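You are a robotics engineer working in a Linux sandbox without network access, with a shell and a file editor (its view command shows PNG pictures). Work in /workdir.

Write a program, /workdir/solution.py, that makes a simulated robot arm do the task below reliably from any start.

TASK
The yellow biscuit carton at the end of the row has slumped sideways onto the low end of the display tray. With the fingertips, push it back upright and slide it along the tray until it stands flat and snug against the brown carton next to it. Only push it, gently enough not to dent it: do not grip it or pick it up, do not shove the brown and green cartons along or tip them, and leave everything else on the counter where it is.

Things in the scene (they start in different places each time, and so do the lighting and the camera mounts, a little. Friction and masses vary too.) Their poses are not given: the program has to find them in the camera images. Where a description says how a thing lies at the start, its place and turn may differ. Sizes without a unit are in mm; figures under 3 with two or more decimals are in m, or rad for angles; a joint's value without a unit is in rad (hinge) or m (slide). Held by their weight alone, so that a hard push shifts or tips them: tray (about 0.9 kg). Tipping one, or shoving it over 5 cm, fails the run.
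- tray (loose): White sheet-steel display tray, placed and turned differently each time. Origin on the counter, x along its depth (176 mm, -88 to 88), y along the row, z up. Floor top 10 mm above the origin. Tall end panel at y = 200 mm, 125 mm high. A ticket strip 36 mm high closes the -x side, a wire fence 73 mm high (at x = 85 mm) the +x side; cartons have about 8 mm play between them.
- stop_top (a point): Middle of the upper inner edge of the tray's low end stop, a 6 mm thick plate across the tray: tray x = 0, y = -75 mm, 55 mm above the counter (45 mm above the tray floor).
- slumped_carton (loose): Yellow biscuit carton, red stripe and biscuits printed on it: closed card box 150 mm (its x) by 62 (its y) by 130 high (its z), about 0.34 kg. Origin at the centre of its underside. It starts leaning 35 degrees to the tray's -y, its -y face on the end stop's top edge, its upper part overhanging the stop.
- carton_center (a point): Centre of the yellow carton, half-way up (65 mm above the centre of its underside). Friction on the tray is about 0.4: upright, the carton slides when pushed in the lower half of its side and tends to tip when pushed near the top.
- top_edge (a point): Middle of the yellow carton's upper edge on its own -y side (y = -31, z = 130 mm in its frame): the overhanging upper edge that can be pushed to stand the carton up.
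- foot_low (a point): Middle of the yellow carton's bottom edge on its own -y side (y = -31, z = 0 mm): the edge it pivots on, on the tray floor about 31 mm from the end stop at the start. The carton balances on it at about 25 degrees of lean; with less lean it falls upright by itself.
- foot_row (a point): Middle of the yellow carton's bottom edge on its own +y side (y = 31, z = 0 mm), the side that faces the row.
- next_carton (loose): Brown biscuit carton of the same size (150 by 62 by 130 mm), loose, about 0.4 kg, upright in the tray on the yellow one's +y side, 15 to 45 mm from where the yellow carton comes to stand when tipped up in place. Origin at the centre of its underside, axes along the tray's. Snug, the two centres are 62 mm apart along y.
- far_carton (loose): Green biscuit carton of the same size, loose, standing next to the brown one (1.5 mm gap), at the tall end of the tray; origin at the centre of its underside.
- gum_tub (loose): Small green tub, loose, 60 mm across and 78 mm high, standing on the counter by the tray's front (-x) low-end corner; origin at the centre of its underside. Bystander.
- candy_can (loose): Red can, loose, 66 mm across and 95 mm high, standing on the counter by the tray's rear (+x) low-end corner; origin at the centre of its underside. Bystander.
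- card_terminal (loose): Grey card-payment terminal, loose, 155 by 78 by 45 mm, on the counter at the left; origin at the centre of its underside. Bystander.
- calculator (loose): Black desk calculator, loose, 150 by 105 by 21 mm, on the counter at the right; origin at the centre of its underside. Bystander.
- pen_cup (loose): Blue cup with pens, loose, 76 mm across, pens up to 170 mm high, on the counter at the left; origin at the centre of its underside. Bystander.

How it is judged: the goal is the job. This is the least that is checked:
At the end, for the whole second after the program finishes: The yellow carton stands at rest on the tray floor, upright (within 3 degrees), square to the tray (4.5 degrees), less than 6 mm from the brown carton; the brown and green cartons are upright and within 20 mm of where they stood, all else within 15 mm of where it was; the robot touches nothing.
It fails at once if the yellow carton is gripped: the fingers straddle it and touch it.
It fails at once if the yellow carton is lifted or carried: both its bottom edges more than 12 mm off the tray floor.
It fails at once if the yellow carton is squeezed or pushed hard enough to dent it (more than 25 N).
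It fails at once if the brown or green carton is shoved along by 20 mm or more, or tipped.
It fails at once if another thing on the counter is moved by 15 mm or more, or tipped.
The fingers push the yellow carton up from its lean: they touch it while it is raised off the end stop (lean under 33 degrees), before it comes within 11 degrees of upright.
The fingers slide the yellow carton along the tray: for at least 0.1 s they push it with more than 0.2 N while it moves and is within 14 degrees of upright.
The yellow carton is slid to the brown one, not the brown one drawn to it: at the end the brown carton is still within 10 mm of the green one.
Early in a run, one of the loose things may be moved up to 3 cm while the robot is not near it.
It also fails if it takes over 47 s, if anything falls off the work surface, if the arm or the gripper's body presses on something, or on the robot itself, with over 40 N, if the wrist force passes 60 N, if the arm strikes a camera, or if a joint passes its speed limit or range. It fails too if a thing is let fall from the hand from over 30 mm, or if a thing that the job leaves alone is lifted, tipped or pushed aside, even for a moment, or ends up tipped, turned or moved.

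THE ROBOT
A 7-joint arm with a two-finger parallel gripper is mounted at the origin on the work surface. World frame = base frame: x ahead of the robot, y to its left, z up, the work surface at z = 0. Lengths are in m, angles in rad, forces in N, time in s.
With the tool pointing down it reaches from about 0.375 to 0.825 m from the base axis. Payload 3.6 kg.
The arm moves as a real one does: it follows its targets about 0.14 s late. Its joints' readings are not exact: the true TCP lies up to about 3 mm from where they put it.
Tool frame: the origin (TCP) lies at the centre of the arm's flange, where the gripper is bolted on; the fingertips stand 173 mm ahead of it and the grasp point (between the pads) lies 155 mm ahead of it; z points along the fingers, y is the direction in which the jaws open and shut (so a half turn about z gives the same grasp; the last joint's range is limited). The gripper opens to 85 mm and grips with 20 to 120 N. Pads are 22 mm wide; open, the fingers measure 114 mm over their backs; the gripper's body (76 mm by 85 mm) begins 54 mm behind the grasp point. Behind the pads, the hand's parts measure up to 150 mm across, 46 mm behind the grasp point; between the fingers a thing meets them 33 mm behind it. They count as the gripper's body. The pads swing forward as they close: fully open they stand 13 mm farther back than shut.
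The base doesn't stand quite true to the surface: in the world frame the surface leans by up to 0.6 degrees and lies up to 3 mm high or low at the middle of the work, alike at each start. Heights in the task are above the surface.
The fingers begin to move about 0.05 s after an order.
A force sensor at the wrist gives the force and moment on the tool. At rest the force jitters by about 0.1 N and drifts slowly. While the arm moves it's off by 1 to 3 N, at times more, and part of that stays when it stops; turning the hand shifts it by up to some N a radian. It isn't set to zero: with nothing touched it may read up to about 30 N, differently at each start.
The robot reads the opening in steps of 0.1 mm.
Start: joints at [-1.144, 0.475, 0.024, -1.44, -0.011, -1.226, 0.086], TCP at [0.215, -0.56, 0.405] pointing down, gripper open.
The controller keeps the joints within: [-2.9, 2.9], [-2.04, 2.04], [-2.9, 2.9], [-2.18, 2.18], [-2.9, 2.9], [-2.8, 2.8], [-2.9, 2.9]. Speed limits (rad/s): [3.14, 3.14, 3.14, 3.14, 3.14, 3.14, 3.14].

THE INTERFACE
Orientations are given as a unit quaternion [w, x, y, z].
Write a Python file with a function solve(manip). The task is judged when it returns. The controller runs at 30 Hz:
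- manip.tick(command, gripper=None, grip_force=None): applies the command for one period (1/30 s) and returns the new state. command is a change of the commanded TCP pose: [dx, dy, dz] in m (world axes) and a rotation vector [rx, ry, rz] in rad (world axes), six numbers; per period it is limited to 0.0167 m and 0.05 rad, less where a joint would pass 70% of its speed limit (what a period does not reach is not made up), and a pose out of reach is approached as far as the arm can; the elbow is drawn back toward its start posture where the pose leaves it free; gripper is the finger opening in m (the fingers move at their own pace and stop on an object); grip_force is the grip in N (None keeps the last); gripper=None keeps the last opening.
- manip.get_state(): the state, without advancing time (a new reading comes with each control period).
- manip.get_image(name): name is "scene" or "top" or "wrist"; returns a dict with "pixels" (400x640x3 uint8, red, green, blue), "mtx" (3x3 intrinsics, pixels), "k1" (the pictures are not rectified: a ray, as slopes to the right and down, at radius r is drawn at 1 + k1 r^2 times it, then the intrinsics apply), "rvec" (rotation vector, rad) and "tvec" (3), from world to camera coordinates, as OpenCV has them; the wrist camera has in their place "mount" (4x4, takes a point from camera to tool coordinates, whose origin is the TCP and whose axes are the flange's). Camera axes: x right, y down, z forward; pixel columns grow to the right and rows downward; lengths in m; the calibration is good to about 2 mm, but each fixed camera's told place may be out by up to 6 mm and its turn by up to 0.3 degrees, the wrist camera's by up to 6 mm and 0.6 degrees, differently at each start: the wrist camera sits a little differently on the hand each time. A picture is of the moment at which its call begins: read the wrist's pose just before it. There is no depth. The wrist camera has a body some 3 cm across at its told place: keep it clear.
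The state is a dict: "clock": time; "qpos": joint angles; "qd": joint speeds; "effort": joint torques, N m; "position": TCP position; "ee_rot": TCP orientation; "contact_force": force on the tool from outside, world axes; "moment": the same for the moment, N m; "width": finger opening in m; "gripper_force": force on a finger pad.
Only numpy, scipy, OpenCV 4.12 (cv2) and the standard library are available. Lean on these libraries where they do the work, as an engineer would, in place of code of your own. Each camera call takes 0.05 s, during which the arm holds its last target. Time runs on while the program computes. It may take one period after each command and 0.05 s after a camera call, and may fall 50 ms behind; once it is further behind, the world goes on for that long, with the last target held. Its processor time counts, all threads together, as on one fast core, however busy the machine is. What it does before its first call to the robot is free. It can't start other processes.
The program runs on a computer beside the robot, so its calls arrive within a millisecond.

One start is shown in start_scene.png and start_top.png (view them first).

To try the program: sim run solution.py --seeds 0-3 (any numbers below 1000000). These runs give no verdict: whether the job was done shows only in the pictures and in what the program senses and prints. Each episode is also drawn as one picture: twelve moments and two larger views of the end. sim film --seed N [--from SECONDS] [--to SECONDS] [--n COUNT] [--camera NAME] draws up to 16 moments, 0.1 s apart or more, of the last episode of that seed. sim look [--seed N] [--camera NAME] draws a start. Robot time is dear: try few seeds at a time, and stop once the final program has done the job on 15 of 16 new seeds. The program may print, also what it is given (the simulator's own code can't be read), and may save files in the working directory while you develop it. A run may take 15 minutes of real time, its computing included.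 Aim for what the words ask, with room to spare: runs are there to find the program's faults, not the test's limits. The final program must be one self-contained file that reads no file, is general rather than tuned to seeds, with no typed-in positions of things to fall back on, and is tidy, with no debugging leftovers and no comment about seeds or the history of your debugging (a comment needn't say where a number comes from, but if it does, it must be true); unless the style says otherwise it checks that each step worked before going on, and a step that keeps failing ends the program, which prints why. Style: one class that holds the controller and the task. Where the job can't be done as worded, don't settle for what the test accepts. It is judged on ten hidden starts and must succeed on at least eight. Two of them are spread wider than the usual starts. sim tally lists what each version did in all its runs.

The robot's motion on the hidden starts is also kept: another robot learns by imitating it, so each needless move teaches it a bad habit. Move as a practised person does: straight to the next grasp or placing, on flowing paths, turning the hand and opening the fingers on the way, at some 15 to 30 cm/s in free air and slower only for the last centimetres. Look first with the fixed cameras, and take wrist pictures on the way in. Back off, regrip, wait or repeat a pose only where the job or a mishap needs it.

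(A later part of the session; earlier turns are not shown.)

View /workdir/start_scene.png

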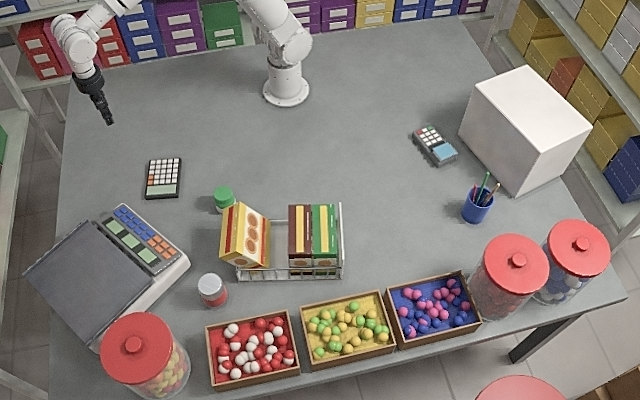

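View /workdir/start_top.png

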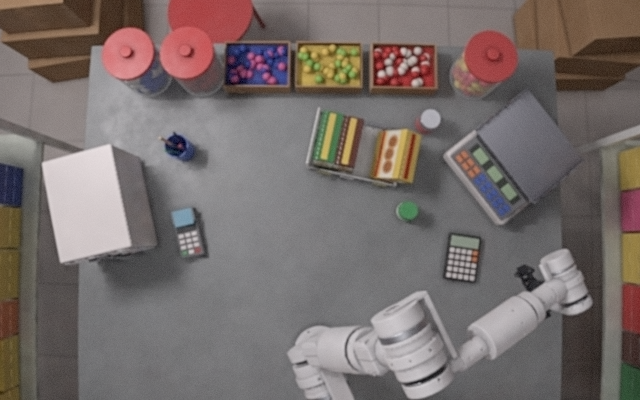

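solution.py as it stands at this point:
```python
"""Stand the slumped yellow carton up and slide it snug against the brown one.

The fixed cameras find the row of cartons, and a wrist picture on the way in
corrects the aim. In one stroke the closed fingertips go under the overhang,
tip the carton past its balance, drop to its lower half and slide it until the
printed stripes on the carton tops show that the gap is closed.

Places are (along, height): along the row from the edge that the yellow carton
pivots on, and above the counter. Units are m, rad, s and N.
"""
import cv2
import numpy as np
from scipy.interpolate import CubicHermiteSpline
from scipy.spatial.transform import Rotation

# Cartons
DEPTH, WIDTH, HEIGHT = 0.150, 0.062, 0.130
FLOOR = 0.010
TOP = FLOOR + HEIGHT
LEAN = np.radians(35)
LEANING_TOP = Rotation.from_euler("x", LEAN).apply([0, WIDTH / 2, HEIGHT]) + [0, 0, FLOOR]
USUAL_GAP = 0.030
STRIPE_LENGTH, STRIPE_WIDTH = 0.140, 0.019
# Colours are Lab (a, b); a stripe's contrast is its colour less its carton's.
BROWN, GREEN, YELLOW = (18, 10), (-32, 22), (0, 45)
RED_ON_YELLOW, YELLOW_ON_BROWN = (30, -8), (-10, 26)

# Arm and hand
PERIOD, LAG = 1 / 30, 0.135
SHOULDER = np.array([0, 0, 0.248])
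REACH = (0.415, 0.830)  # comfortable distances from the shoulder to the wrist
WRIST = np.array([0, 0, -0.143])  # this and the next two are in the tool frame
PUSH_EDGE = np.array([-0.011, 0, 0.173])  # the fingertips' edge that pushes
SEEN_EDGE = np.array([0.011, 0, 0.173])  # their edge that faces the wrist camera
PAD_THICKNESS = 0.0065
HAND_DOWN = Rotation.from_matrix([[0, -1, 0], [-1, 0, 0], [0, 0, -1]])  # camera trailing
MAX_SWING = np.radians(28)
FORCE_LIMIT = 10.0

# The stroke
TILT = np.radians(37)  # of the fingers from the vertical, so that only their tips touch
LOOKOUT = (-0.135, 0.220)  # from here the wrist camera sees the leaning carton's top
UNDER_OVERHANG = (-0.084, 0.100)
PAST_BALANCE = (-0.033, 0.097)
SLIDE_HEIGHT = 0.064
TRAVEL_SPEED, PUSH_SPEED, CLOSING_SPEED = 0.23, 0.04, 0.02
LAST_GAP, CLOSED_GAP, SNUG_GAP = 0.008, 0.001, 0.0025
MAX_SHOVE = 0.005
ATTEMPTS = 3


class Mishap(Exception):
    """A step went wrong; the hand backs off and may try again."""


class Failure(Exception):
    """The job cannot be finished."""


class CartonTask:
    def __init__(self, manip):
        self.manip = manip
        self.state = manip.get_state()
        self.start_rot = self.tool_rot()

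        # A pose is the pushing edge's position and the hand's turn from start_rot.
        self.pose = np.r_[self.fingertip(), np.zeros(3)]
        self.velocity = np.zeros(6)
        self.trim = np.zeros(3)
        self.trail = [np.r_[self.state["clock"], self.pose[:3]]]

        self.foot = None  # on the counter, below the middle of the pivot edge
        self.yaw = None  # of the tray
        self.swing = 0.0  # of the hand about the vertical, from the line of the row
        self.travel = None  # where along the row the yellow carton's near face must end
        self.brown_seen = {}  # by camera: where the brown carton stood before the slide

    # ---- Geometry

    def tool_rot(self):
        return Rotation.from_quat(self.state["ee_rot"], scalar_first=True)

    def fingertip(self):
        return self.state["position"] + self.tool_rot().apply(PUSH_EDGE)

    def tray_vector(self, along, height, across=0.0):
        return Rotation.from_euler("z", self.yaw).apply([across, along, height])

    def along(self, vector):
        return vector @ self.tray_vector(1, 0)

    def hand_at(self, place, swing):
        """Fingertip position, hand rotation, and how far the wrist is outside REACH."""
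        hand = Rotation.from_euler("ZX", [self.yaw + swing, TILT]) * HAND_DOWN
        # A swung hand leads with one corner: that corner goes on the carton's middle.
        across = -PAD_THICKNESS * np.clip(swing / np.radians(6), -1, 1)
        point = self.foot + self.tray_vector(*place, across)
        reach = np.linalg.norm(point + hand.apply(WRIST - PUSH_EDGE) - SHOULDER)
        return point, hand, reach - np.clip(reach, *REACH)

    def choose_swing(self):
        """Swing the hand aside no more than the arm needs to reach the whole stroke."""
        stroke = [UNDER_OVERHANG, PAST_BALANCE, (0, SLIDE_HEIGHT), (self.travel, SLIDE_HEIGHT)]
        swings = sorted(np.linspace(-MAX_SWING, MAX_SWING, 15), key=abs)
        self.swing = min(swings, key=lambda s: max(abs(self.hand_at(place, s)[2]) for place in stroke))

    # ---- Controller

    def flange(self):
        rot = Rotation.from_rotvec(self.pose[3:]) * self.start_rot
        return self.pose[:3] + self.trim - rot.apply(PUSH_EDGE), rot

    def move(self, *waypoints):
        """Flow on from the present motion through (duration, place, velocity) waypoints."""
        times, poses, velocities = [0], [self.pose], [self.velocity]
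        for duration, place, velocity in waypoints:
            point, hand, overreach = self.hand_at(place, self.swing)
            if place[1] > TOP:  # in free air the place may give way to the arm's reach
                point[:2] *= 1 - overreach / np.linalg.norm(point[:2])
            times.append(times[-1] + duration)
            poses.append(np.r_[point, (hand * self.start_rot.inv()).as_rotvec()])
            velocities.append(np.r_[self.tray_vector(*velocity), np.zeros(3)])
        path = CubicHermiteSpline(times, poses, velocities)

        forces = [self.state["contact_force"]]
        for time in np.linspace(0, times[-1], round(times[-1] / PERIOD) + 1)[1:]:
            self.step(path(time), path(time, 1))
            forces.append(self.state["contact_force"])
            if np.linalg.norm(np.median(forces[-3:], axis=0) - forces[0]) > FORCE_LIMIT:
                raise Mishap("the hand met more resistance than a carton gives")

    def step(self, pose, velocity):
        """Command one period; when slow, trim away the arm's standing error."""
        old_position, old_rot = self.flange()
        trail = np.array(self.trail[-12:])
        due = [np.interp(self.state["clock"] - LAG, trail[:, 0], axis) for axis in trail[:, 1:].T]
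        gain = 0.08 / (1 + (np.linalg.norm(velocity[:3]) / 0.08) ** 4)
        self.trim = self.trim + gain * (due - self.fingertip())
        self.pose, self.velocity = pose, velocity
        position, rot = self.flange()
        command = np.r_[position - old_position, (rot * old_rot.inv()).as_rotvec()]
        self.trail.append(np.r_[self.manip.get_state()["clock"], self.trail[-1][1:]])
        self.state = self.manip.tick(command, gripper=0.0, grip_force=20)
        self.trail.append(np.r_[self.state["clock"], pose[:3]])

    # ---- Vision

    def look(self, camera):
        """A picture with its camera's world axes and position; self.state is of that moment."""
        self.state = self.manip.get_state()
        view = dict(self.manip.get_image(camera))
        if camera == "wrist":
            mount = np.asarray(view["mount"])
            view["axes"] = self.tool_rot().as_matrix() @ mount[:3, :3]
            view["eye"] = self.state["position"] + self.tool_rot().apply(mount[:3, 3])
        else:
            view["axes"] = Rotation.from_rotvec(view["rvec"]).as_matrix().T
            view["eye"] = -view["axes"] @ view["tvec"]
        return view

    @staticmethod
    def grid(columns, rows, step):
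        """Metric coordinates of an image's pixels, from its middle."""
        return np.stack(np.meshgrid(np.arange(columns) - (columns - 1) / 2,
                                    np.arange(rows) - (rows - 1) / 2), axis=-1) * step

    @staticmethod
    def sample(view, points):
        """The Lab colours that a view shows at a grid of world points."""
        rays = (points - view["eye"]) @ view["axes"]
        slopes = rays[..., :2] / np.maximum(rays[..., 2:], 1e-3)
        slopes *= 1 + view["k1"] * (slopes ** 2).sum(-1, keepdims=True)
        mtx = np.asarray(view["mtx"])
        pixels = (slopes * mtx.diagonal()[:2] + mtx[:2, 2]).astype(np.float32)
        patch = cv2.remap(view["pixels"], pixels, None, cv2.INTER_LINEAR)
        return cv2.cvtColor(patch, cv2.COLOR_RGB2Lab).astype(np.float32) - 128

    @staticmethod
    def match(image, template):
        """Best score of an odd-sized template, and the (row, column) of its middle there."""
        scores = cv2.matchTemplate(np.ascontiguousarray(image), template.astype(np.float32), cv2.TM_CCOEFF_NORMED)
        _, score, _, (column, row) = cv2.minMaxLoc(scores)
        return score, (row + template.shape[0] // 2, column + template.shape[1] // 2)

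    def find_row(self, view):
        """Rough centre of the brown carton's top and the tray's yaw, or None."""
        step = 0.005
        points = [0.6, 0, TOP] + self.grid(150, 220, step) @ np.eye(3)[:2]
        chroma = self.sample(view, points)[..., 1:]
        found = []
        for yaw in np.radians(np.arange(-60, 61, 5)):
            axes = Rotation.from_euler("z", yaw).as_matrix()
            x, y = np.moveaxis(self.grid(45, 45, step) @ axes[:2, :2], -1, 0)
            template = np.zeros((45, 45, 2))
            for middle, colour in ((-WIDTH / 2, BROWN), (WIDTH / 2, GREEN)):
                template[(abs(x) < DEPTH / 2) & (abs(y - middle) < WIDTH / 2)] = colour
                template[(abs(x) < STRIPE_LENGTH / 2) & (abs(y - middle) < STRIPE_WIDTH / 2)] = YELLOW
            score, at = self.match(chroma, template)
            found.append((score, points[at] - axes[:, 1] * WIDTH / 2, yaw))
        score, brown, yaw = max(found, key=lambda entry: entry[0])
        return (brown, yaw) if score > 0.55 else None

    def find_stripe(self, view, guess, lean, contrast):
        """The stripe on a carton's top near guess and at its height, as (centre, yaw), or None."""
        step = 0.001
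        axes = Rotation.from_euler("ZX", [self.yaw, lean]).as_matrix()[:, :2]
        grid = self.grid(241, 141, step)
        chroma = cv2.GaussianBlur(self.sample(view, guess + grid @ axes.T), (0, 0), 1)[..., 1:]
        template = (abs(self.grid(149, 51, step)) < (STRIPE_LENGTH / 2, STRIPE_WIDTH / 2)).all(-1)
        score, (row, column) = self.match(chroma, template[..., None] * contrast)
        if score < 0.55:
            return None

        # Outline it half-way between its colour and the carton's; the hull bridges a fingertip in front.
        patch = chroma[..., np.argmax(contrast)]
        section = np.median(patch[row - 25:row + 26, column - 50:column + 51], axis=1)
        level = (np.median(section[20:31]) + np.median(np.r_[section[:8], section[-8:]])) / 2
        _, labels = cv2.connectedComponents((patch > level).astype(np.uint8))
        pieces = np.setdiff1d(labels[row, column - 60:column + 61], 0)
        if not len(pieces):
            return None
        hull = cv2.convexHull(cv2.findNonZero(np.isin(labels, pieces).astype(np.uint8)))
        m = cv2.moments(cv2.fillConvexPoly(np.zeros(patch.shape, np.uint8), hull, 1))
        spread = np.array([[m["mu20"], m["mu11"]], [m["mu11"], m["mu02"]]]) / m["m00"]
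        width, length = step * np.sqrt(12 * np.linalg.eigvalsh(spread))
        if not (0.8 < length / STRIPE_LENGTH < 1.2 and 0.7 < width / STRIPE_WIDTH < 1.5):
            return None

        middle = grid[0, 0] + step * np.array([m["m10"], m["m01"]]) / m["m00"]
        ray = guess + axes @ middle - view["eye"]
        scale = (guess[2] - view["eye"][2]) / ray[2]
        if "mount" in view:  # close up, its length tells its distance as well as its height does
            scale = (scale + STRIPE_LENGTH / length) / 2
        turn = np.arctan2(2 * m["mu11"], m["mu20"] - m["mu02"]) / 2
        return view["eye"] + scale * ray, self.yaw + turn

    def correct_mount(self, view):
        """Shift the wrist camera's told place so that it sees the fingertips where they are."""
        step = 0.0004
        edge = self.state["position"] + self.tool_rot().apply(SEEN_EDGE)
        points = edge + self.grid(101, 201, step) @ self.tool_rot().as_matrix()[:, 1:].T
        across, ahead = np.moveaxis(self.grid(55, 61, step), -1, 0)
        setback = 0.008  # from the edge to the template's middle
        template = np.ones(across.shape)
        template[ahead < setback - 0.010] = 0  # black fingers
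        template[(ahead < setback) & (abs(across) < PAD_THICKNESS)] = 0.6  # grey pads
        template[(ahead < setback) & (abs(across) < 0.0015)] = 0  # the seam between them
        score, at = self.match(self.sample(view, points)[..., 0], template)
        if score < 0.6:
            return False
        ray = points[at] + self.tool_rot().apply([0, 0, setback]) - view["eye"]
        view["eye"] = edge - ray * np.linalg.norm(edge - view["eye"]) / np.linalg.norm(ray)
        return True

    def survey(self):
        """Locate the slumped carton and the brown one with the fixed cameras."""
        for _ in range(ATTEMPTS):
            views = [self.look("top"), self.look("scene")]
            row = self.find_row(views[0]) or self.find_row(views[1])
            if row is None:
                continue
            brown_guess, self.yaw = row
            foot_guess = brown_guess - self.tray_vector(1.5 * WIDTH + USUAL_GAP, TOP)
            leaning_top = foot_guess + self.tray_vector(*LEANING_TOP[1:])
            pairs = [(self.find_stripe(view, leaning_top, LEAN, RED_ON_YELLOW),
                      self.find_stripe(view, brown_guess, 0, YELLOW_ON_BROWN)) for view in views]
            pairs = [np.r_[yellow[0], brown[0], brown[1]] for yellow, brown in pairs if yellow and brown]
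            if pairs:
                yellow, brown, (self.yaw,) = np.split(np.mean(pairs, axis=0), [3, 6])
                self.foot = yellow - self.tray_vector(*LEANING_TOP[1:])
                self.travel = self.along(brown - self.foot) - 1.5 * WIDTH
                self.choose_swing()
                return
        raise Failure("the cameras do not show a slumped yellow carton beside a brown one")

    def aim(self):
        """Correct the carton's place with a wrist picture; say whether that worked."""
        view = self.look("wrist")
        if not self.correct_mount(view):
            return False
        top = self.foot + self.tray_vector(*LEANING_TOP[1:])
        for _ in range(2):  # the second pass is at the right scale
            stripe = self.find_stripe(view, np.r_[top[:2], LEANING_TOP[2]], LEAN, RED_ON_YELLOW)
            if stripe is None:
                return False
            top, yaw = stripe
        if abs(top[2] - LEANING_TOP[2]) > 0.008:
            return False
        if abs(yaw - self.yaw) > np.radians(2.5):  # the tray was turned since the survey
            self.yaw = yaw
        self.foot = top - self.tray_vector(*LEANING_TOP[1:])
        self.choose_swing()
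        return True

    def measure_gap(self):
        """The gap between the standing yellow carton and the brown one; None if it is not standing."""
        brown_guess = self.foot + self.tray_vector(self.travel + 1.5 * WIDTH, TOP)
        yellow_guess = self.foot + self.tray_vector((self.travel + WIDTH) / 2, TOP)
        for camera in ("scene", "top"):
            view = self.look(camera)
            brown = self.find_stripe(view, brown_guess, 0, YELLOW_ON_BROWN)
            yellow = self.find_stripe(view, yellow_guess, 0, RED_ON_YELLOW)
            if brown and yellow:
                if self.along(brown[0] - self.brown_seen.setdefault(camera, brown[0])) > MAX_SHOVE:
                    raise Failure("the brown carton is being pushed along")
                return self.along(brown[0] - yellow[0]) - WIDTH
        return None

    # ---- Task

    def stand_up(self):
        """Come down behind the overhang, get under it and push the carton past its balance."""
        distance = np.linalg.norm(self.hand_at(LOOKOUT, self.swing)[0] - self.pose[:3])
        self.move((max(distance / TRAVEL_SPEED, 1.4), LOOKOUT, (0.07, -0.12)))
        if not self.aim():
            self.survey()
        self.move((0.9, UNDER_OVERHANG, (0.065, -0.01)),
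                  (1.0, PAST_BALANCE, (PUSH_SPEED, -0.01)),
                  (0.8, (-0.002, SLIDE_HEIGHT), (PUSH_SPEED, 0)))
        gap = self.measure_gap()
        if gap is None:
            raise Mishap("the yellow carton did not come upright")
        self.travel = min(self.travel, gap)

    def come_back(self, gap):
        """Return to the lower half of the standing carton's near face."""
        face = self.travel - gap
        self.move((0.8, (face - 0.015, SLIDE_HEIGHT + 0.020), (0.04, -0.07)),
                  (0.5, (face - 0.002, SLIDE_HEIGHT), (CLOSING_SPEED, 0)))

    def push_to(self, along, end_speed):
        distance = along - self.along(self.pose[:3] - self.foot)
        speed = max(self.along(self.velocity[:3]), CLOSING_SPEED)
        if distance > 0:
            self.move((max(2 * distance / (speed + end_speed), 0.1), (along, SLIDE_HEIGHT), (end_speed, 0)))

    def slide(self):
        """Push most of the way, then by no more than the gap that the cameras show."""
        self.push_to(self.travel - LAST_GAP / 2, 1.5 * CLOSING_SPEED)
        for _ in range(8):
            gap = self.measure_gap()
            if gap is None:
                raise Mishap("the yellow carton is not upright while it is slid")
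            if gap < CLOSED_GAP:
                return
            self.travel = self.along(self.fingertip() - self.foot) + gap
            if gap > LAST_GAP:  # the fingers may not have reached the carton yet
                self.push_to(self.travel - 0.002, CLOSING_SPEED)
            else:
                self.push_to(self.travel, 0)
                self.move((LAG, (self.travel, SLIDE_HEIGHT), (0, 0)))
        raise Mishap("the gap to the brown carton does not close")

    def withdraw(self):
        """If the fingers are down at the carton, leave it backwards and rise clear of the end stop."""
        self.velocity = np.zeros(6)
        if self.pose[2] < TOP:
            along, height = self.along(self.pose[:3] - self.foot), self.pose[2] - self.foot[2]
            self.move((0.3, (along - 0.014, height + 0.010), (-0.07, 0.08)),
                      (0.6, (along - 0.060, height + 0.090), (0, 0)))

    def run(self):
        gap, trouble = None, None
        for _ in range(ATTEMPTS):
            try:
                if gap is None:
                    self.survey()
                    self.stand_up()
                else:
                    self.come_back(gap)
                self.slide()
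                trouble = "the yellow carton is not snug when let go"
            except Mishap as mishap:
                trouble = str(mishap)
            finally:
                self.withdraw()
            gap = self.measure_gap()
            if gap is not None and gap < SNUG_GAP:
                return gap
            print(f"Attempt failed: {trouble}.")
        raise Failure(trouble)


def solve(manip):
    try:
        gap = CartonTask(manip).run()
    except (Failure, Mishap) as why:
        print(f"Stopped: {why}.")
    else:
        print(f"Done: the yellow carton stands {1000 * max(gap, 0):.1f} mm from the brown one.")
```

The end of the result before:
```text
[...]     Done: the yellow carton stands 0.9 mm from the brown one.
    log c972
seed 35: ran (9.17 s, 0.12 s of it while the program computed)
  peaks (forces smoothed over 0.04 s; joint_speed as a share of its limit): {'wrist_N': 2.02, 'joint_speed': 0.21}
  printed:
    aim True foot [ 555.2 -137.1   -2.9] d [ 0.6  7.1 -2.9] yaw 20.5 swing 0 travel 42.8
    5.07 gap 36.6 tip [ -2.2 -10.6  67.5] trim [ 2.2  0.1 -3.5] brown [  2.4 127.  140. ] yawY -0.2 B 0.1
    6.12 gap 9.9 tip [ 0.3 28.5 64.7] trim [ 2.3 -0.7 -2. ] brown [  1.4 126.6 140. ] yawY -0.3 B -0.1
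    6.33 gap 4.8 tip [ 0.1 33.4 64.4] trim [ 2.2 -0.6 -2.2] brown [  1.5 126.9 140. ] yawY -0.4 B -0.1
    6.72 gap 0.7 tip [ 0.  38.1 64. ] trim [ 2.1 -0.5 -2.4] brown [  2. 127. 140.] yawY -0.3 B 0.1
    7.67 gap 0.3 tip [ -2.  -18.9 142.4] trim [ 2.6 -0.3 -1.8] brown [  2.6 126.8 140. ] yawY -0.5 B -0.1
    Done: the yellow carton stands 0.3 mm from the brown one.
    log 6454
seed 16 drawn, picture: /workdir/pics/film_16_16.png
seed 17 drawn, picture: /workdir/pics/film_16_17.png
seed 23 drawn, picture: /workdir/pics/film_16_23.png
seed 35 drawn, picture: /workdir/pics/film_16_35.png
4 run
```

```bash
cd /workdir; cat > dev/tr.py <<'E'
import pickle,sys,numpy as np
from scipy.spatial.transform import Rotation as R
np.set_printoptions(precision=1,suppress=True,linewidth=200)
tag=sys.argv[1];foot=np.array(eval(sys.argv[2]))/1000;T=R.from_euler('z',-float(sys.argv[3]),degrees=True)
log,imgs=pickle.load(open(f'dev/log_{tag}.pkl','rb'));cmd=imgs[0][1]['position'].copy();f0=None
for i,(c,s) in enumerate(log):
    cmd+=c[:3];o=R.from_quat(s['ee_rot'],scalar_first=True).apply([-.011,0,.173])
    if float(sys.argv[4])<s['clock']<float(sys.argv[5]) and i%2==0:
        if f0 is None:f0=s['contact_force']
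        print('%.2f'%s['clock'],1000*T.apply(s['position']+o-foot),1000*T.apply(cmd-s['position']),T.apply(s['contact_force']-f0),np.round(s['qd'],2).tolist())
E
python3 dev/tr.py 4f6e 440.2,-9.7,-0.4 -7.1 4.2 6.9; echo;python3 dev/tr.py c061 579.6,-204.2,0 -5.9 4.2 6
```

```text
4.27 [  0.1 -35.3  98. ] [ 1.6  4.9 -4.4] [0. 0. 0.] [0.07, -0.01, 0.01, -0.04, 0.05, 0.06, 0.02]
4.33 [  0.1 -32.7  97.2] [ 1.6  4.9 -5.8] [ 0.6  0.  -0.1] [0.07, -0.0, 0.01, -0.05, 0.05, 0.08, 0.01]
4.40 [  0.3 -30.3  96.3] [ 1.6  4.9 -7.9] [-0.1 -0.  -0.6] [0.06, 0.0, 0.01, -0.05, 0.05, 0.1, 0.0]
4.47 [  0.7 -27.9  95. ] [  1.5   4.9 -10.3] [ 0.2 -0.2  0.4] [0.06, 0.02, 0.01, -0.05, 0.06, 0.12, -0.03]
4.53 [  0.8 -25.3  92.4] [  1.4   4.9 -11.6] [ 1.  -0.4  0.2] [0.06, 0.07, 0.02, -0.06, 0.06, 0.14, -0.04]
4.60 [  0.6 -22.6  88.7] [  1.3   4.7 -12. ] [ 0.7 -0.9 -0.5] [0.06, 0.1, 0.02, -0.06, 0.07, 0.15, -0.05]
4.67 [  0.4 -19.9  84.5] [  1.4   4.7 -11.8] [-0.3 -0.3 -0.3] [0.05, 0.11, 0.02, -0.06, 0.07, 0.16, -0.05]
4.73 [  0.2 -17.4  80.2] [  1.5   4.7 -11.1] [ 0.1 -0.2 -0.3] [0.05, 0.11, 0.02, -0.06, 0.07, 0.16, -0.06]
4.80 [ -0.  -14.9  76. ] [  1.5   4.8 -10.2] [1. 0. 0.] [0.05, 0.1, 0.02, -0.06, 0.07, 0.16, -0.05]
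4.87 [ -0.1 -12.4  72.2] [ 1.6  4.9 -8.9] [ 1.  -0.3 -0.8] [0.05, 0.09, 0.02, -0.05, 0.07, 0.14, -0.04]
4.93 [-0.2 -9.9 68.9] [ 1.7  5.  -7.3] [ 0.4  0.  -1. ] [0.06, 0.07, 0.01, -0.05, 0.06, 0.13, -0.03]
5.00 [-0.3 -7.5 66.4] [ 1.8  5.3 -5.4] [ 0.3 -0.3 -0.9] [0.06, 0.04, 0.01, -0.04, 0.06, 0.1, -0.01]
5.12 [-0.3 -3.6 64.2] [ 1.9  4.1 -3.2] [ 0.1  0.4 -0.3] [0.05, 0.01, 0.01, -0.02, 0.04, 0.05, 0.0]
5.18 [-0.3 -1.7 63.8] [ 1.8  4.9 -2.8] [ 0.7  0.2 -0.3] [0.06, -0.0, -0.0, -0.02, 0.04, 0.05, -0.0]
5.25 [-0.4  0.1 63.3] [ 2.   5.6 -2.3] [ 0.2 -2.   2.5] [0.05, -0.0, 0.01, -0.02, -0.04, 0.08, 0.02]
5.32 [-0.4  2.  62.8] [ 2.1  6.3 -1.8] [-0.  -1.9 -2.7] [0.08, -0.0, 0.01, -0.03, 0.01, 0.08, 0.02]
5.38 [-0.4  4.8 62.5] [ 2.1  6.2 -1.2] [ 0.2 -2.1 -0.7] [0.07, -0.0, 0.01, -0.03, 0.05, 0.04, 0.03]
5.45 [-0.5  7.8 62.3] [ 2.1  5.8 -0.7] [ 0.3 -2.3  0.9] [0.07, -0.0, 0.01, -0.03, 0.05, 0.04, 0.03]
5.52 [-0.5 10.6 62.4] [ 2.1  5.5 -0.5] [ 0.5 -1.9 -1. ] [0.08, -0.02, 0.01, -0.03, 0.04, 0.04, 0.03]
5.58 [-0.5 13.4 62.8] [ 2.1  4.9 -0.7] [ 0.2 -1.1 -1.3] [0.07, -0.03, 0.01, -0.02, 0.04, 0.03, 0.03]
5.65 [-0.3 16.  63.4] [ 2.   4.5 -1.1] [-0.1 -1.3 -1.2] [0.07, -0.03, 0.01, -0.02, 0.04, 0.03, 0.03]
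5.72 [-0.1 18.3 63.9] [ 1.9  4.2 -1.5] [ 0.4 -0.8 -1. ] [0.07, -0.03, 0.0, -0.02, 0.04, 0.03, 0.03]
5.78 [ 0.1 20.5 64.3] [ 1.8  4.  -2. ] [-0.1 -1.6 -1.3] [0.06, -0.02, 0.0, -0.02, 0.04, 0.03, 0.02]
5.85 [ 0.2 22.6 64.6] [ 1.7  3.8 -2.3] [ 0.3 -1.2 -1.2] [0.06, -0.02, 0.0, -0.02, 0.04, 0.03, 0.02]
5.97 [ 0.3 25.7 64.8] [ 1.7  2.6 -2.6] [ 0.3 -1.1 -1.1] [0.04, -0.01, -0.0, -0.01, 0.02, 0.02, 0.01]
6.03 [ 0.3 26.9 64.7] [ 1.6  3.1 -2.7] [ 0.4 -1.6 -1.3] [0.04, -0.01, -0.0, -0.02, 0.03, 0.03, 0.01]
6.10 [ 0.3 28.5 64.7] [ 1.6  3.1 -2.8] [ 0.6 -1.3 -1.1] [0.05, -0.01, -0.0, -0.02, 0.03, 0.03, 0.01]
6.17 [ 0.3 30.1 64.6] [ 1.6  3.  -2.8] [ 0.1 -1.5 -1.2] [0.05, -0.01, -0.0, -0.02, 0.03, 0.03, 0.01]
6.23 [ 0.2 31.7 64.5] [ 1.6  2.8 -2.8] [ 0.3 -1.6 -1.2] [0.05, -0.0, -0.0, -0.01, 0.03, 0.03, 0.01]
6.35 [ 0.1 34.3 64.4] [ 1.6  1.5 -2.7] [ 0.1 -1.2 -0.9] [0.03, -0.0, 0.0, -0.01, 0.02, 0.02, 0.01]
6.42 [ 0.1 35.3 64.3] [ 1.6  1.3 -2.7] [ 0.3 -1.8 -1.3] [0.03, -0.0, 0.0, -0.01, 0.02, 0.02, 0.0]
6.48 [ 0.1 36.2 64.3] [ 1.6  0.6 -2.7] [ 0.5 -1.7 -1.2] [0.03, -0.0, -0.0, -0.01, 0.02, 0.01, 0.0]
6.55 [ 0.1 37.1 64.3] [ 1.5 -0.3 -2.8] [ 0.4 -1.4 -1.3] [0.02, 0.0, 0.0, -0.0, 0.01, 0.0, 0.0]
6.62 [ 0.1 37.6 64.3] [ 1.5 -0.8 -2.8] [ 0.4 -1.4 -1.6] [0.02, -0.0, -0.01, 0.0, 0.01, -0.0, 0.0]
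6.73 [ 0.1 37.3 64.2] [ 1.6 -1.6 -2.5] [ 0.4 -1.2 -1.5] [0.0, -0.0, -0.02, 0.0, 0.0, -0.0, -0.01]
6.80 [ 0.1 36.7 64.1] [ 1.7 -3.8 -1.3] [ 0.6 -1.3 -1.6] [-0.0, -0.0, -0.03, 0.0, -0.0, -0.0, -0.01]
6.87 [-0.5 36.1 64.4] [ 2.1 -6.7  0.8] [ 1.  -0.2 -1.1] [-0.02, -0.01, -0.03, -0.0, -0.0, -0.1, -0.01]

4.27 [  1.1 -24.5  93.6] [ 0.6  2.8 -8.6] [0. 0. 0.] [0.08, 0.0, 0.01, -0.1, 0.01, 0.12, -0.0]
4.33 [  1.6 -20.4  91.4] [ -0.2   0.7 -10.3] [ 0.4  0.4 -0.7] [0.07, 0.0, 0.02, -0.1, 0.01, 0.13, -0.0]
4.40 [  2.  -17.8  89.2] [ -0.5   0.1 -12.2] [ 0.7  0.9 -0.1] [0.02, 0.0, -0.04, -0.09, 0.01, 0.13, -0.02]
4.47 [  1.7 -17.4  86.5] [ -0.    1.6 -13.8] [ 0.1 -0.2 -0.3] [0.0, 0.03, -0.01, -0.09, 0.01, 0.14, -0.03]
4.53 [  1.2 -16.4  82.3] [  0.5   2.9 -13.6] [ 0.  -0.4 -0. ] [0.01, 0.06, -0.0, -0.1, 0.01, 0.14, -0.03]
4.60 [  0.5 -15.   77.7] [  1.1   4.1 -12.4] [-0.3 -0.1  0. ] [0.01, 0.06, -0.0, -0.1, 0.01, 0.14, -0.03]
4.67 [ -0.1 -13.5  73.3] [  1.6   5.2 -10.7] [ 0.  -0.1 -0.8] [0.01, 0.05, 0.01, -0.09, 0.01, 0.14, -0.02]
4.73 [ -0.5 -11.7  69.5] [ 2.2  6.4 -8.6] [ 0.4  0.2 -0.6] [0.01, 0.04, 0.01, -0.09, 0.01, 0.12, -0.01]
4.80 [-0.9 -9.9 66.5] [ 2.7  7.6 -6.2] [ 0.  -0.4 -0.6] [0.02, 0.02, 0.01, -0.08, 0.02, 0.11, -0.0]
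4.92 [-1.1 -6.7 63.8] [ 3.2  7.3 -3.5] [ 0.5  0.5 -0.2] [0.03, -0.0, 0.01, -0.05, 0.02, 0.06, -0.0]
4.98 [-1.1 -4.3 62.7] [ 3.2  7.9 -2.3] [-0.  -0.2 -0.6] [0.05, -0.0, 0.01, -0.06, 0.02, 0.06, 0.02]
5.05 [-0.9 -0.6 61.7] [ 2.9  6.8 -0.9] [ 0.6 -0.2 -0.3] [0.06, -0.0, 0.01, -0.06, 0.02, 0.06, 0.02]
5.12 [-0.9  3.2 60.7] [2.6 5.4 0.7] [ 0.2 -0.2 -0.5] [0.06, -0.01, 0.01, -0.06, 0.02, 0.05, 0.03]
5.23 [-0.5  7.8 61. ] [2.1 2.5 0.8] [-0.2 -0.7 -0.7] [0.03, -0.04, 0.0, -0.03, 0.02, 0.03, 0.02]
5.30 [-0.1  9.3 61.9] [1.9 2.6 0.3] [-0.1 -0.9 -1.3] [0.02, -0.04, 0.0, -0.03, 0.01, 0.02, 0.02]
5.37 [ 0.1 10.4 62.8] [ 1.9  3.  -0.4] [ 0.2 -1.1 -0.9] [0.01, -0.04, 0.01, -0.03, 0.02, 0.02, 0.02]
5.43 [ 0.1 11.3 63.5] [ 2.   3.4 -1. ] [ 0.  -1.1 -0.5] [0.02, -0.03, 0.0, -0.04, 0.02, 0.02, 0.02]
5.50 [ 0.3 13.  64.2] [ 1.9  3.2 -1.7] [ 0.3 -0.8 -0.8] [0.03, -0.03, 0.01, -0.04, 0.02, 0.03, 0.01]
5.62 [ 0.4 15.7 64.8] [ 1.7  1.7 -2.3] [ 0.2 -1.  -0.8] [0.02, -0.02, 0.0, -0.03, 0.01, 0.02, 0.01]
5.68 [ 0.4 16.7 64.9] [ 1.6  1.5 -2.6] [-0.1 -1.1 -1.1] [0.01, -0.01, 0.0, -0.02, 0.01, 0.02, 0.01]
5.75 [ 0.4 17.4 64.9] [ 1.6  1.1 -2.7] [-0.  -0.6 -0.8] [0.01, -0.01, 0.0, -0.02, 0.01, 0.02, 0.01]
5.82 [ 0.3 18.1 64.9] [ 1.6  0.4 -2.8] [-0.5 -1.1 -0.5] [0.0, -0.01, 0.0, -0.01, -0.0, 0.01, 0.0]
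5.88 [ 0.2 18.2 64.8] [ 1.6  0.3 -2.9] [-0.3 -1.6  0.4] [-0.0, -0.0, 0.0, -0.01, 0.0, 0.01, 0.0]
```

```bash
cd /workdir; python3 - <<'E'
s=open('solution.py').read()
def rep(a,b):
    global s
    assert s.count(a)==1,a
    s=s.replace(a,b)
rep("SLIDE_HEIGHT = 0.064\n","SLIDE_HEIGHT = 0.065\nSLIDE_SLOPE = 0.2  # the fingertips sink as they slide: rising, they would tip the carton\n")
rep("(0, SLIDE_HEIGHT), (self.travel, SLIDE_HEIGHT)]","(0, SLIDE_HEIGHT), self.on_slide(self.travel)[0]]")
rep('''    def hand_at(''','''    @staticmethod
    def on_slide(along, speed=0.0):
        """Place and velocity on the line that the fingertips follow to slide the carton."""
        return (along, SLIDE_HEIGHT - SLIDE_SLOPE * along), (speed, -SLIDE_SLOPE * speed)

    def hand_at(''')
rep("(0.8, (-0.002, SLIDE_HEIGHT), (PUSH_SPEED, 0))","(0.8, *self.on_slide(-0.002, PUSH_SPEED))")
rep("min(self.travel, gap)","min(self.travel, gap + LAST_GAP / 2)")
rep("(0.5, (face - 0.002, SLIDE_HEIGHT), (CLOSING_SPEED, 0))","(0.6, *self.on_slide(face, CLOSING_SPEED))")
rep("(along, SLIDE_HEIGHT), (end_speed, 0))","*self.on_slide(along, end_speed))")
rep("(LAG, (self.travel, SLIDE_HEIGHT), (0, 0))","(LAG, *self.on_slide(self.travel))")
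rep("gain = 0.08 /","gain = 0.06 /")
open('solution.py','w').write(s)
E
cat solution.py dev/wrap.py > dev/run.py; sim run dev/run.py --seeds 16,17,0,26;python3 dev/tr.py 4f6e 440.2,-9.7,-0.4 -7.1 4.9 6.9; echo;python3 dev/tr.py c061 579.6,-204.2,0 -5.9 4.7 6;  echo;python3 dev/tr.py 5d33 503,-63,-1 -22.4 4.7 7
```

```text
seed 16: ran (9.23 s, 0.15 s of it while the program computed)
  peaks (forces smoothed over 0.04 s; joint_speed as a share of its limit): {'wrist_N': 5.72, 'joint_speed': 0.21}
  printed:
    aim True foot [440.1  -9.9  -0.3] d [-0.1 -0.4 -0.3] yaw -7.1 swing 0 travel 38.8
    5.00 gap 29.2 tip [-0.2 -7.3 68.5] trim [ 2.2  0.2 -2.6] brown [  2.9 138.  140. ] yawY 0.1 B 0.0
    5.95 gap 14.5 tip [-0.  25.6 60.1] trim [ 2.3  0.6 -2.4] brown [  1.7 138.  140. ] yawY -0.2 B 0.2
    6.37 gap 4.9 tip [-0.1 35.5 57.9] trim [ 2.4  0.3 -2.4] brown [  0.9 138.  140. ] yawY 0.0 B 0.4
    6.78 gap -0.1 tip [ 0.1 40.4 57. ] trim [ 2.4  0.2 -2.4] brown [  0.3 138.1 140. ] yawY 0.1 B 0.2
    7.73 gap -0.3 tip [ -0.4 -16.6 135.9] trim [ 2.6 -0.  -2. ] brown [ -0.7 137.9 140. ] yawY 0.0 B -0.0
    Done: the yellow carton stands 0.0 mm from the brown one.
    log 4f6e
seed 17: ran (8.33 s, 0.15 s of it while the program computed)
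  peaks (forces smoothed over 0.04 s; joint_speed as a share of its limit): {'wrist_N': 3.39, 'joint_speed': 0.26}
  printed:
    aim True foot [ 579.6 -204.3    0.1] d [ 2.5 -5.6  0.1] yaw -5.9 swing 0 travel 15.5
    4.80 gap 12.2 tip [-0.4 -8.3 69. ] trim [ 2.  -0.4 -3.1] brown [  5.8 111.4 140. ] yawY 0.0 B -0.1
    5.25 gap 12.9 tip [-1.3  5.8 60.4] trim [ 2.6  0.8 -2.3] brown [  5.7 111.4 140. ] yawY 0.3 B -0.1
    5.50 gap 4.6 tip [-0.1 13.9 61.5] trim [ 2.8  1.  -1.6] brown [  5.6 111.4 140. ] yawY 0.7 B -0.3
    5.88 gap -0.1 tip [ 0.2 18.5 62. ] trim [ 2.7  0.7 -1.8] brown [  5.9 111.2 140. ] yawY 0.2 B 0.1
    6.83 gap 0.2 tip [ -0.3 -38.3 141.7] trim [ 2.7  0.7 -2. ] brown [  5.4 111.6 140. ] yawY -0.1 B 0.1
    Done: the yellow carton stands 0.2 mm from the brown one.
    log c061
seed 0: ran (8.95 s, 0.15 s of it while the program computed)
  peaks (forces smoothed over 0.04 s; joint_speed as a share of its limit): {'wrist_N': 4.92, 'joint_speed': 0.26}
  printed:
    aim True foot [502.3 -63.7  -1.3] d [ 5.7  0.9 -1.3] yaw -22.4 swing 0 travel 43.9
    4.87 gap 43.8 tip [  0.5 -10.4  68.5] trim [ 2.1  1.1 -2.5] brown [-16.8 133.9 140. ] yawY 0.1 B 0.0
    6.12 gap 6.9 tip [-0.1 36.1 57.8] trim [ 2.3  0.7 -2.4] brown [-16.4 133.9 140. ] yawY 0.2 B 0.1
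    6.50 gap 0.5 tip [-0.  42.4 56.4] trim [ 2.4  0.7 -2.4] brown [-15.6 134.  140. ] yawY 0.1 B 0.1
    7.45 gap 0.9 tip [ -0.1 -13.6 135.7] trim [ 2.5  0.8 -2. ] brown [-15.8 134.7 140. ] yawY 0.2 B 0.3
    Done: the yellow carton stands 0.9 mm from the brown one.
    log 5d33
seed 26: ran (8.0 s, 0.12 s of it while the program computed)
  peaks (forces smoothed over 0.04 s; joint_speed as a share of its limit): {'wrist_N': 3.52, 'joint_speed': 0.23}
  printed:
    aim True foot [ 460.2 -197.9   -1.9] d [ 3.3 -1.9 -1.9] yaw 9.8 swing 0 travel 20.2
    4.47 gap 22.2 tip [ 0.  -7.2 69.2] trim [ 1.8 -0.4 -3. ] brown [ -4.5 116.5 140. ] yawY 0.2 B -0.3
    5.05 gap 8.2 tip [-1.4 11.  61.5] trim [ 3.   0.4 -1.7] brown [ -4.  116.6 140. ] yawY -0.1 B -0.2
    5.20 gap 2.6 tip [ 0.2 16.2 61.9] trim [ 3.1  0.5 -1.7] brown [ -4.4 116.5 140. ] yawY 0.7 B -0.3
    5.55 gap 0.2 tip [ 0.5 18.6 61.9] trim [ 2.8  0.3 -1.9] brown [ -3.6 116.6 140. ] yawY -0.0 B 0.1
    6.50 gap 0.2 tip [ -1.5 -37.5 140.5] trim [ 2.8  0.2 -1.9] brown [ -3.4 117.2 140. ] yawY 0.2 B 0.2
    Done: the yellow carton stands 0.2 mm from the brown one.
    log e82e
seed 0 drawn, picture: /workdir/pics/film_20_0.png
seed 16 drawn, picture: /workdir/pics/film_20_16.png
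seed 17 drawn, picture: /workdir/pics/film_20_17.png
seed 26 drawn, picture: /workdir/pics/film_20_26.png
4 run
4.93 [ -0.3 -10.   71.2] [ 1.7  5.  -7.5] [0. 0. 0.] [0.06, 0.07, 0.02, -0.05, 0.06, 0.13, -0.03]
5.00 [-0.4 -7.6 68.6] [ 1.7  5.1 -6. ] [-0.1 -0.3  0. ] [0.06, 0.05, 0.01, -0.04, 0.06, 0.11, -0.02]
5.12 [-0.4 -3.6 66. ] [ 1.8  3.8 -3.9] [-0.3  0.3  0.7] [0.05, 0.01, 0.01, -0.02, 0.04, 0.06, 0.0]
5.18 [-0.3 -1.6 65.3] [ 1.7  4.5 -3.8] [0.2 0.2 0.5] [0.05, 0.01, 0.0, -0.03, 0.04, 0.06, -0.0]
5.25 [-0.3  0.1 64.6] [ 1.9  5.1 -3.6] [-0.1 -0.   1.1] [0.06, 0.0, -0.01, -0.03, 0.02, 0.07, 0.02]
5.32 [-0.3  1.4 64. ] [ 2.1  6.3 -3.6] [-0.4 -0.1  0.3] [0.06, 0.0, 0.01, -0.03, 0.01, 0.08, 0.02]
5.38 [-0.2  3.7 63.4] [ 2.   6.5 -3.5] [-0.3 -2.4  0.9] [0.07, -0.0, 0.02, -0.03, 0.06, 0.05, 0.02]
5.45 [-0.1  6.7 63.1] [ 1.8  6.2 -3.5] [-0.3 -2.4  2. ] [0.07, 0.0, 0.02, -0.03, 0.05, 0.06, 0.02]
5.52 [-0.1  9.6 62.7] [ 1.8  5.8 -3.5] [ 0.1 -2.6  1.9] [0.07, 0.0, 0.02, -0.03, 0.05, 0.06, 0.02]
5.58 [-0.1 12.4 62.3] [ 1.7  5.3 -3.4] [-0.1 -2.2  2.1] [0.07, 0.0, 0.01, -0.03, 0.05, 0.06, 0.02]
5.65 [-0.1 15.1 61.9] [ 1.7  4.9 -3.4] [-0.4 -2.4  2.1] [0.07, 0.0, 0.01, -0.03, 0.05, 0.05, 0.01]
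5.72 [-0.1 17.6 61.5] [ 1.7  4.6 -3.4] [ 0.1 -1.8  2.2] [0.07, 0.0, 0.01, -0.03, 0.05, 0.05, 0.01]
5.78 [-0.2 19.9 61.1] [ 1.7  4.3 -3.5] [-0.4 -2.6  1.9] [0.06, -0.0, 0.01, -0.03, 0.04, 0.05, 0.01]
5.85 [-0.1 22.2 60.7] [ 1.7  4.1 -3.5] [-0.1 -2.2  1.9] [0.06, -0.0, 0.01, -0.02, 0.04, 0.05, 0.01]
5.92 [-0.1 24.3 60.4] [ 1.7  3.9 -3.6] [-0.4 -2.3  1.9] [0.06, 0.0, 0.01, -0.02, 0.04, 0.05, 0.01]
6.03 [-0.2 27.8 59.7] [ 1.7  2.4 -3.3] [-0.  -2.   1.6] [0.04, 0.01, 0.01, -0.01, 0.03, 0.03, 0.01]
6.10 [-0.2 29.  59.3] [ 1.7  2.9 -3.3] [ 0.2 -2.3  2.1] [0.04, 0.0, -0.0, -0.01, 0.03, 0.03, 0.01]
6.17 [-0.2 30.4 59. ] [ 1.7  3.1 -3.3] [-0.3 -2.5  2. ] [0.04, 0.0, 0.0, -0.02, 0.03, 0.04, 0.01]
6.23 [-0.2 32.  58.6] [ 1.7  3.  -3.3] [-0.1 -2.6  1.9] [0.05, 0.0, 0.0, -0.02, 0.03, 0.04, 0.01]
6.30 [-0.2 33.7 58.3] [ 1.7  2.8 -3.2] [-0.3 -2.4  2. ] [0.05, 0.0, 0.0, -0.02, 0.04, 0.03, 0.01]
6.37 [-0.2 35.2 58. ] [ 1.7  2.6 -3.2] [ 0.1 -2.5  2.3] [0.04, 0.0, -0.0, -0.01, 0.03, 0.03, 0.01]
6.48 [-0.2 37.4 57.6] [ 1.7  1.6 -3. ] [ 0.  -2.6  2. ] [0.03, 0.0, -0.0, -0.01, 0.02, 0.02, 0.0]
6.55 [-0.2 38.3 57.4] [ 1.7  1.4 -3. ] [-0.  -2.5  2. ] [0.03, 0.0, -0.0, -0.01, 0.02, 0.02, 0.0]
6.62 [-0.1 39.3 57.3] [ 1.7  0.8 -2.9] [-0.3 -2.6  1.6] [0.03, 0.0, -0.0, -0.0, 0.02, 0.01, 0.0]
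6.68 [-0.  39.9 57.2] [ 1.5  0.1 -2.8] [ 0.3 -3.3  2.4] [0.02, 0.0, -0.0, -0.0, 0.01, 0.01, 0.0]
6.75 [ 0.  40.2 57.1] [ 1.5 -0.2 -2.8] [ 0.1 -5.2  3.7] [0.01, -0.0, -0.01, -0.0, 0.01, -0.0, 0.0]
6.87 [ 0.  40.2 57. ] [ 1.5 -0.5 -2.6] [ 0.1 -4.5  2.9] [0.01, 0.0, -0.01, 0.0, 0.01, -0.0, -0.01]

4.73 [  0.  -10.2  72.1] [ 1.4  4.5 -9.1] [0. 0. 0.] [0.01, 0.04, 0.01, -0.09, 0.01, 0.12, -0.01]
4.80 [-0.4 -8.5 69. ] [ 1.8  5.5 -7.1] [-0.3 -0.6  0. ] [0.02, 0.02, 0.01, -0.08, 0.02, 0.11, -0.0]
4.92 [-0.8 -5.4 65.8] [ 2.4  5.2 -4.3] [0.1 0.3 0.2] [0.02, -0.0, 0.01, -0.05, 0.01, 0.06, -0.0]
4.98 [-0.8 -3.6 64.8] [ 2.4  6.1 -3.8] [-0.2 -0.2  0.1] [0.03, 0.0, 0.01, -0.06, 0.02, 0.06, -0.0]
5.05 [-0.9 -1.4 63.6] [ 2.6  6.5 -2.9] [ 0.1 -0.5  0.3] [0.03, -0.0, 0.01, -0.06, 0.02, 0.06, 0.02]
5.12 [-1.1  0.9 62.4] [ 2.8  6.7 -1.9] [-0.3 -0.4  0.3] [0.03, -0.0, 0.01, -0.06, 0.02, 0.06, 0.02]
5.18 [-1.2  3.5 61.3] [ 3.   6.5 -0.8] [-0.3 -0.9  0.4] [0.04, 0.0, 0.01, -0.06, 0.02, 0.06, 0.02]
5.25 [-1.3  5.7 60.4] [3.  6.4 0. ] [-0.1 -1.7  1. ] [0.03, -0.02, -0.0, -0.05, 0.02, 0.05, 0.02]
5.37 [-0.8  9.8 60.8] [ 2.6  4.4 -0.5] [-0.2 -1.1 -0.3] [0.04, -0.03, 0.01, -0.04, 0.01, 0.03, 0.01]
5.43 [-0.4 11.8 61.2] [ 2.3  4.2 -1.1] [-0.3 -1.1  0.2] [0.04, -0.03, 0.01, -0.04, 0.01, 0.04, 0.01]
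5.50 [-0.1 13.8 61.6] [ 2.1  3.6 -1.6] [-0.  -1.  -0.2] [0.04, -0.03, 0.01, -0.04, 0.02, 0.04, 0.01]
5.62 [ 0.3 16.8 62.1] [ 1.7  1.5 -2.3] [-0.1 -1.2 -0.2] [0.02, -0.02, 0.0, -0.02, 0.01, 0.02, 0.01]
5.68 [ 0.3 17.6 62.1] [ 1.6  1.2 -2.5] [-0.5 -1.4 -0.5] [0.01, -0.01, 0.0, -0.02, 0.0, 0.02, 0.0]
5.75 [ 0.2 18.1 62.1] [ 1.7  0.7 -2.7] [-0.9 -1.5  0.4] [0.01, -0.01, 0.0, -0.02, 0.0, 0.02, -0.01]
5.82 [ 0.2 18.4 62.1] [ 1.7  0.4 -2.7] [-1.1 -2.2  0.5] [0.0, -0.0, 0.0, -0.01, -0.0, 0.01, 0.01]
5.88 [ 0.2 18.4 62. ] [ 1.8  0.3 -2.8] [-1.1 -2.6  1.1] [0.0, -0.0, 0.0, -0.01, -0.0, 0.0, 0.01]

4.73 [  0.2 -16.3  73.9] [ 1.6  8.  -8.8] [0. 0. 0.] [0.01, 0.08, 0.04, -0.04, 0.06, 0.13, -0.03]
4.80 [  0.4 -14.9  70.7] [ 1.5  9.5 -7.5] [-0.4 -0.7 -0.6] [0.05, 0.07, 0.01, -0.03, 0.04, 0.13, -0.02]
4.87 [  0.2 -11.3  68.2] [ 1.5  9.2 -5.9] [-0.2 -0.  -0.2] [0.09, 0.05, 0.04, -0.03, 0.06, 0.11, -0.01]
4.98 [-0.4 -4.9 65.7] [ 1.6  5.7 -3.9] [-0.   0.4 -0.3] [0.08, 0.02, 0.02, -0.02, 0.03, 0.06, -0.0]
5.05 [-0.6 -1.7 65. ] [ 1.6  5.2 -3.8] [-0.5  0.  -0.3] [0.08, 0.01, 0.02, -0.02, 0.03, 0.06, 0.02]
5.12 [-0.6  0.4 64.4] [ 1.6  5.4 -3.7] [-1.1 -1.5  0.9] [0.03, 0.01, 0.02, -0.01, 0.04, 0.05, 0.03]
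5.18 [-0.2  1.5 63.8] [ 1.6  6.7 -3.7] [-0.6 -3.9  1. ] [0.05, 0.01, 0.0, -0.01, 0.01, 0.07, 0.03]
5.25 [-0.2  4.3 63.4] [ 1.5  6.6 -3.7] [-0.1 -2.8  1.1] [0.07, 0.01, 0.03, -0.02, 0.04, 0.05, 0.03]
5.32 [-0.3  7.3 62.9] [ 1.5  6.1 -3.7] [-0.2 -1.8  0.4] [0.07, 0.01, 0.02, -0.01, 0.03, 0.06, 0.03]
5.38 [-0.4 10.1 62.4] [ 1.5  5.7 -3.6] [-0.4 -1.5  1.1] [0.07, 0.01, 0.02, -0.01, 0.03, 0.06, 0.03]
5.45 [-0.5 12.8 61.9] [ 1.6  5.4 -3.6] [-0.5 -2.   1.2] [0.06, 0.01, 0.02, -0.01, 0.03, 0.05, 0.03]
5.52 [-0.5 15.4 61.4] [ 1.6  5.1 -3.6] [-0.6 -2.4  1.4] [0.06, 0.01, 0.01, -0.01, 0.03, 0.05, 0.03]
5.58 [-0.6 17.8 61. ] [ 1.7  4.9 -3.5] [-0.6 -2.   1.2] [0.06, 0.01, 0.01, -0.01, 0.03, 0.05, 0.02]
5.65 [-0.6 20.2 60.5] [ 1.7  4.8 -3.5] [-0.9 -1.9  1.3] [0.06, 0.01, 0.01, -0.01, 0.03, 0.05, 0.02]
5.72 [-0.6 22.5 60. ] [ 1.7  4.6 -3.5] [-0.1 -2.1  1. ] [0.06, 0.01, 0.01, -0.01, 0.03, 0.05, 0.02]
5.78 [-0.6 24.7 59.6] [ 1.7  4.6 -3.5] [-0.2 -2.2  1.2] [0.05, 0.01, 0.01, -0.01, 0.03, 0.05, 0.02]
5.85 [-0.6 26.8 59.2] [ 1.7  4.5 -3.4] [-0.3 -1.9  0.8] [0.05, 0.01, 0.01, -0.01, 0.03, 0.05, 0.02]
5.92 [-0.5 29.  58.7] [ 1.7  4.4 -3.4] [-0.  -1.9  1.2] [0.05, 0.01, 0.01, -0.01, 0.03, 0.04, 0.02]
5.98 [-0.5 31.1 58.3] [ 1.7  4.4 -3.4] [-0.4 -1.7  1.3] [0.05, 0.01, 0.01, -0.01, 0.03, 0.04, 0.02]
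6.05 [-0.5 33.1 57.9] [ 1.7  4.3 -3.4] [-0.5 -1.9  1.1] [0.05, 0.01, 0.01, -0.01, 0.03, 0.04, 0.02]
6.12 [-0.5 35.2 57.5] [ 1.7  4.3 -3.4] [-0.6 -1.7  0.8] [0.05, 0.01, 0.01, -0.0, 0.03, 0.04, 0.02]
6.23 [-0.5 38.3 56.9] [ 1.7  2.8 -3.1] [-0.6 -2.   1.1] [0.03, 0.01, 0.01, -0.0, 0.02, 0.03, 0.01]
6.30 [-0.5 39.4 56.6] [ 1.7  2.7 -3.1] [-0.6 -2.3  0.9] [0.03, 0.01, 0.01, -0.0, 0.02, 0.03, 0.01]
6.37 [-0.4 40.6 56.4] [ 1.7  1.7 -2.9] [-0.5 -1.9  0.9] [0.03, 0.0, 0.01, -0.0, 0.02, 0.02, 0.01]
6.43 [-0.4 41.2 56.2] [ 1.7  1.1 -2.7] [-1.1 -4.3  2.5] [0.01, 0.0, -0.0, -0.0, -0.0, 0.01, -0.07]
6.50 [-0.4 41.4 56.1] [ 1.7  1.  -2.7] [-1.  -4.   2.1] [0.01, 0.0, -0.0, 0.0, 0.01, 0.0, 0.0]
6.62 [-0.3 41.9 56.1] [ 1.7 -0.4 -2.3] [-0.6 -3.8  2. ] [0.0, 0.0, 0.0, 0.0, 0.0, 0.0, 0.0]
6.68 [-0.3 41.9 56.1] [ 1.7 -3.  -1.1] [-0.2 -3.8  1.8] [0.0, 0.0, -0.0, 0.0, 0.0, 0.0, 0.0]
6.75 [-0.5 41.8 56.2] [ 1.7 -6.5  1.2] [ 1.5 -1.5 -0.1] [-0.02, 0.0, -0.01, 0.0, 0.01, -0.06, 0.18]
6.82 [-2.2 41.2 56.8] [  2.6 -10.    4.6] [ 0.   0.5 -0.5] [-0.02, -0.01, -0.04, -0.0, -0.05, -0.11, -0.02]
6.88 [-4.1 39.2 58.2] [  3.7 -12.9   8.8] [-0.   0.6 -0.1] [-0.02, -0.08, -0.06, -0.0, -0.08, -0.16, -0.0]
6.95 [-5.1 36.5 62.3] [  4.1 -16.1  13.1] [-1.3  0.2 -0.8] [-0.12, -0.14, 0.03, 0.04, -0.1, -0.22, 0.04]
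```

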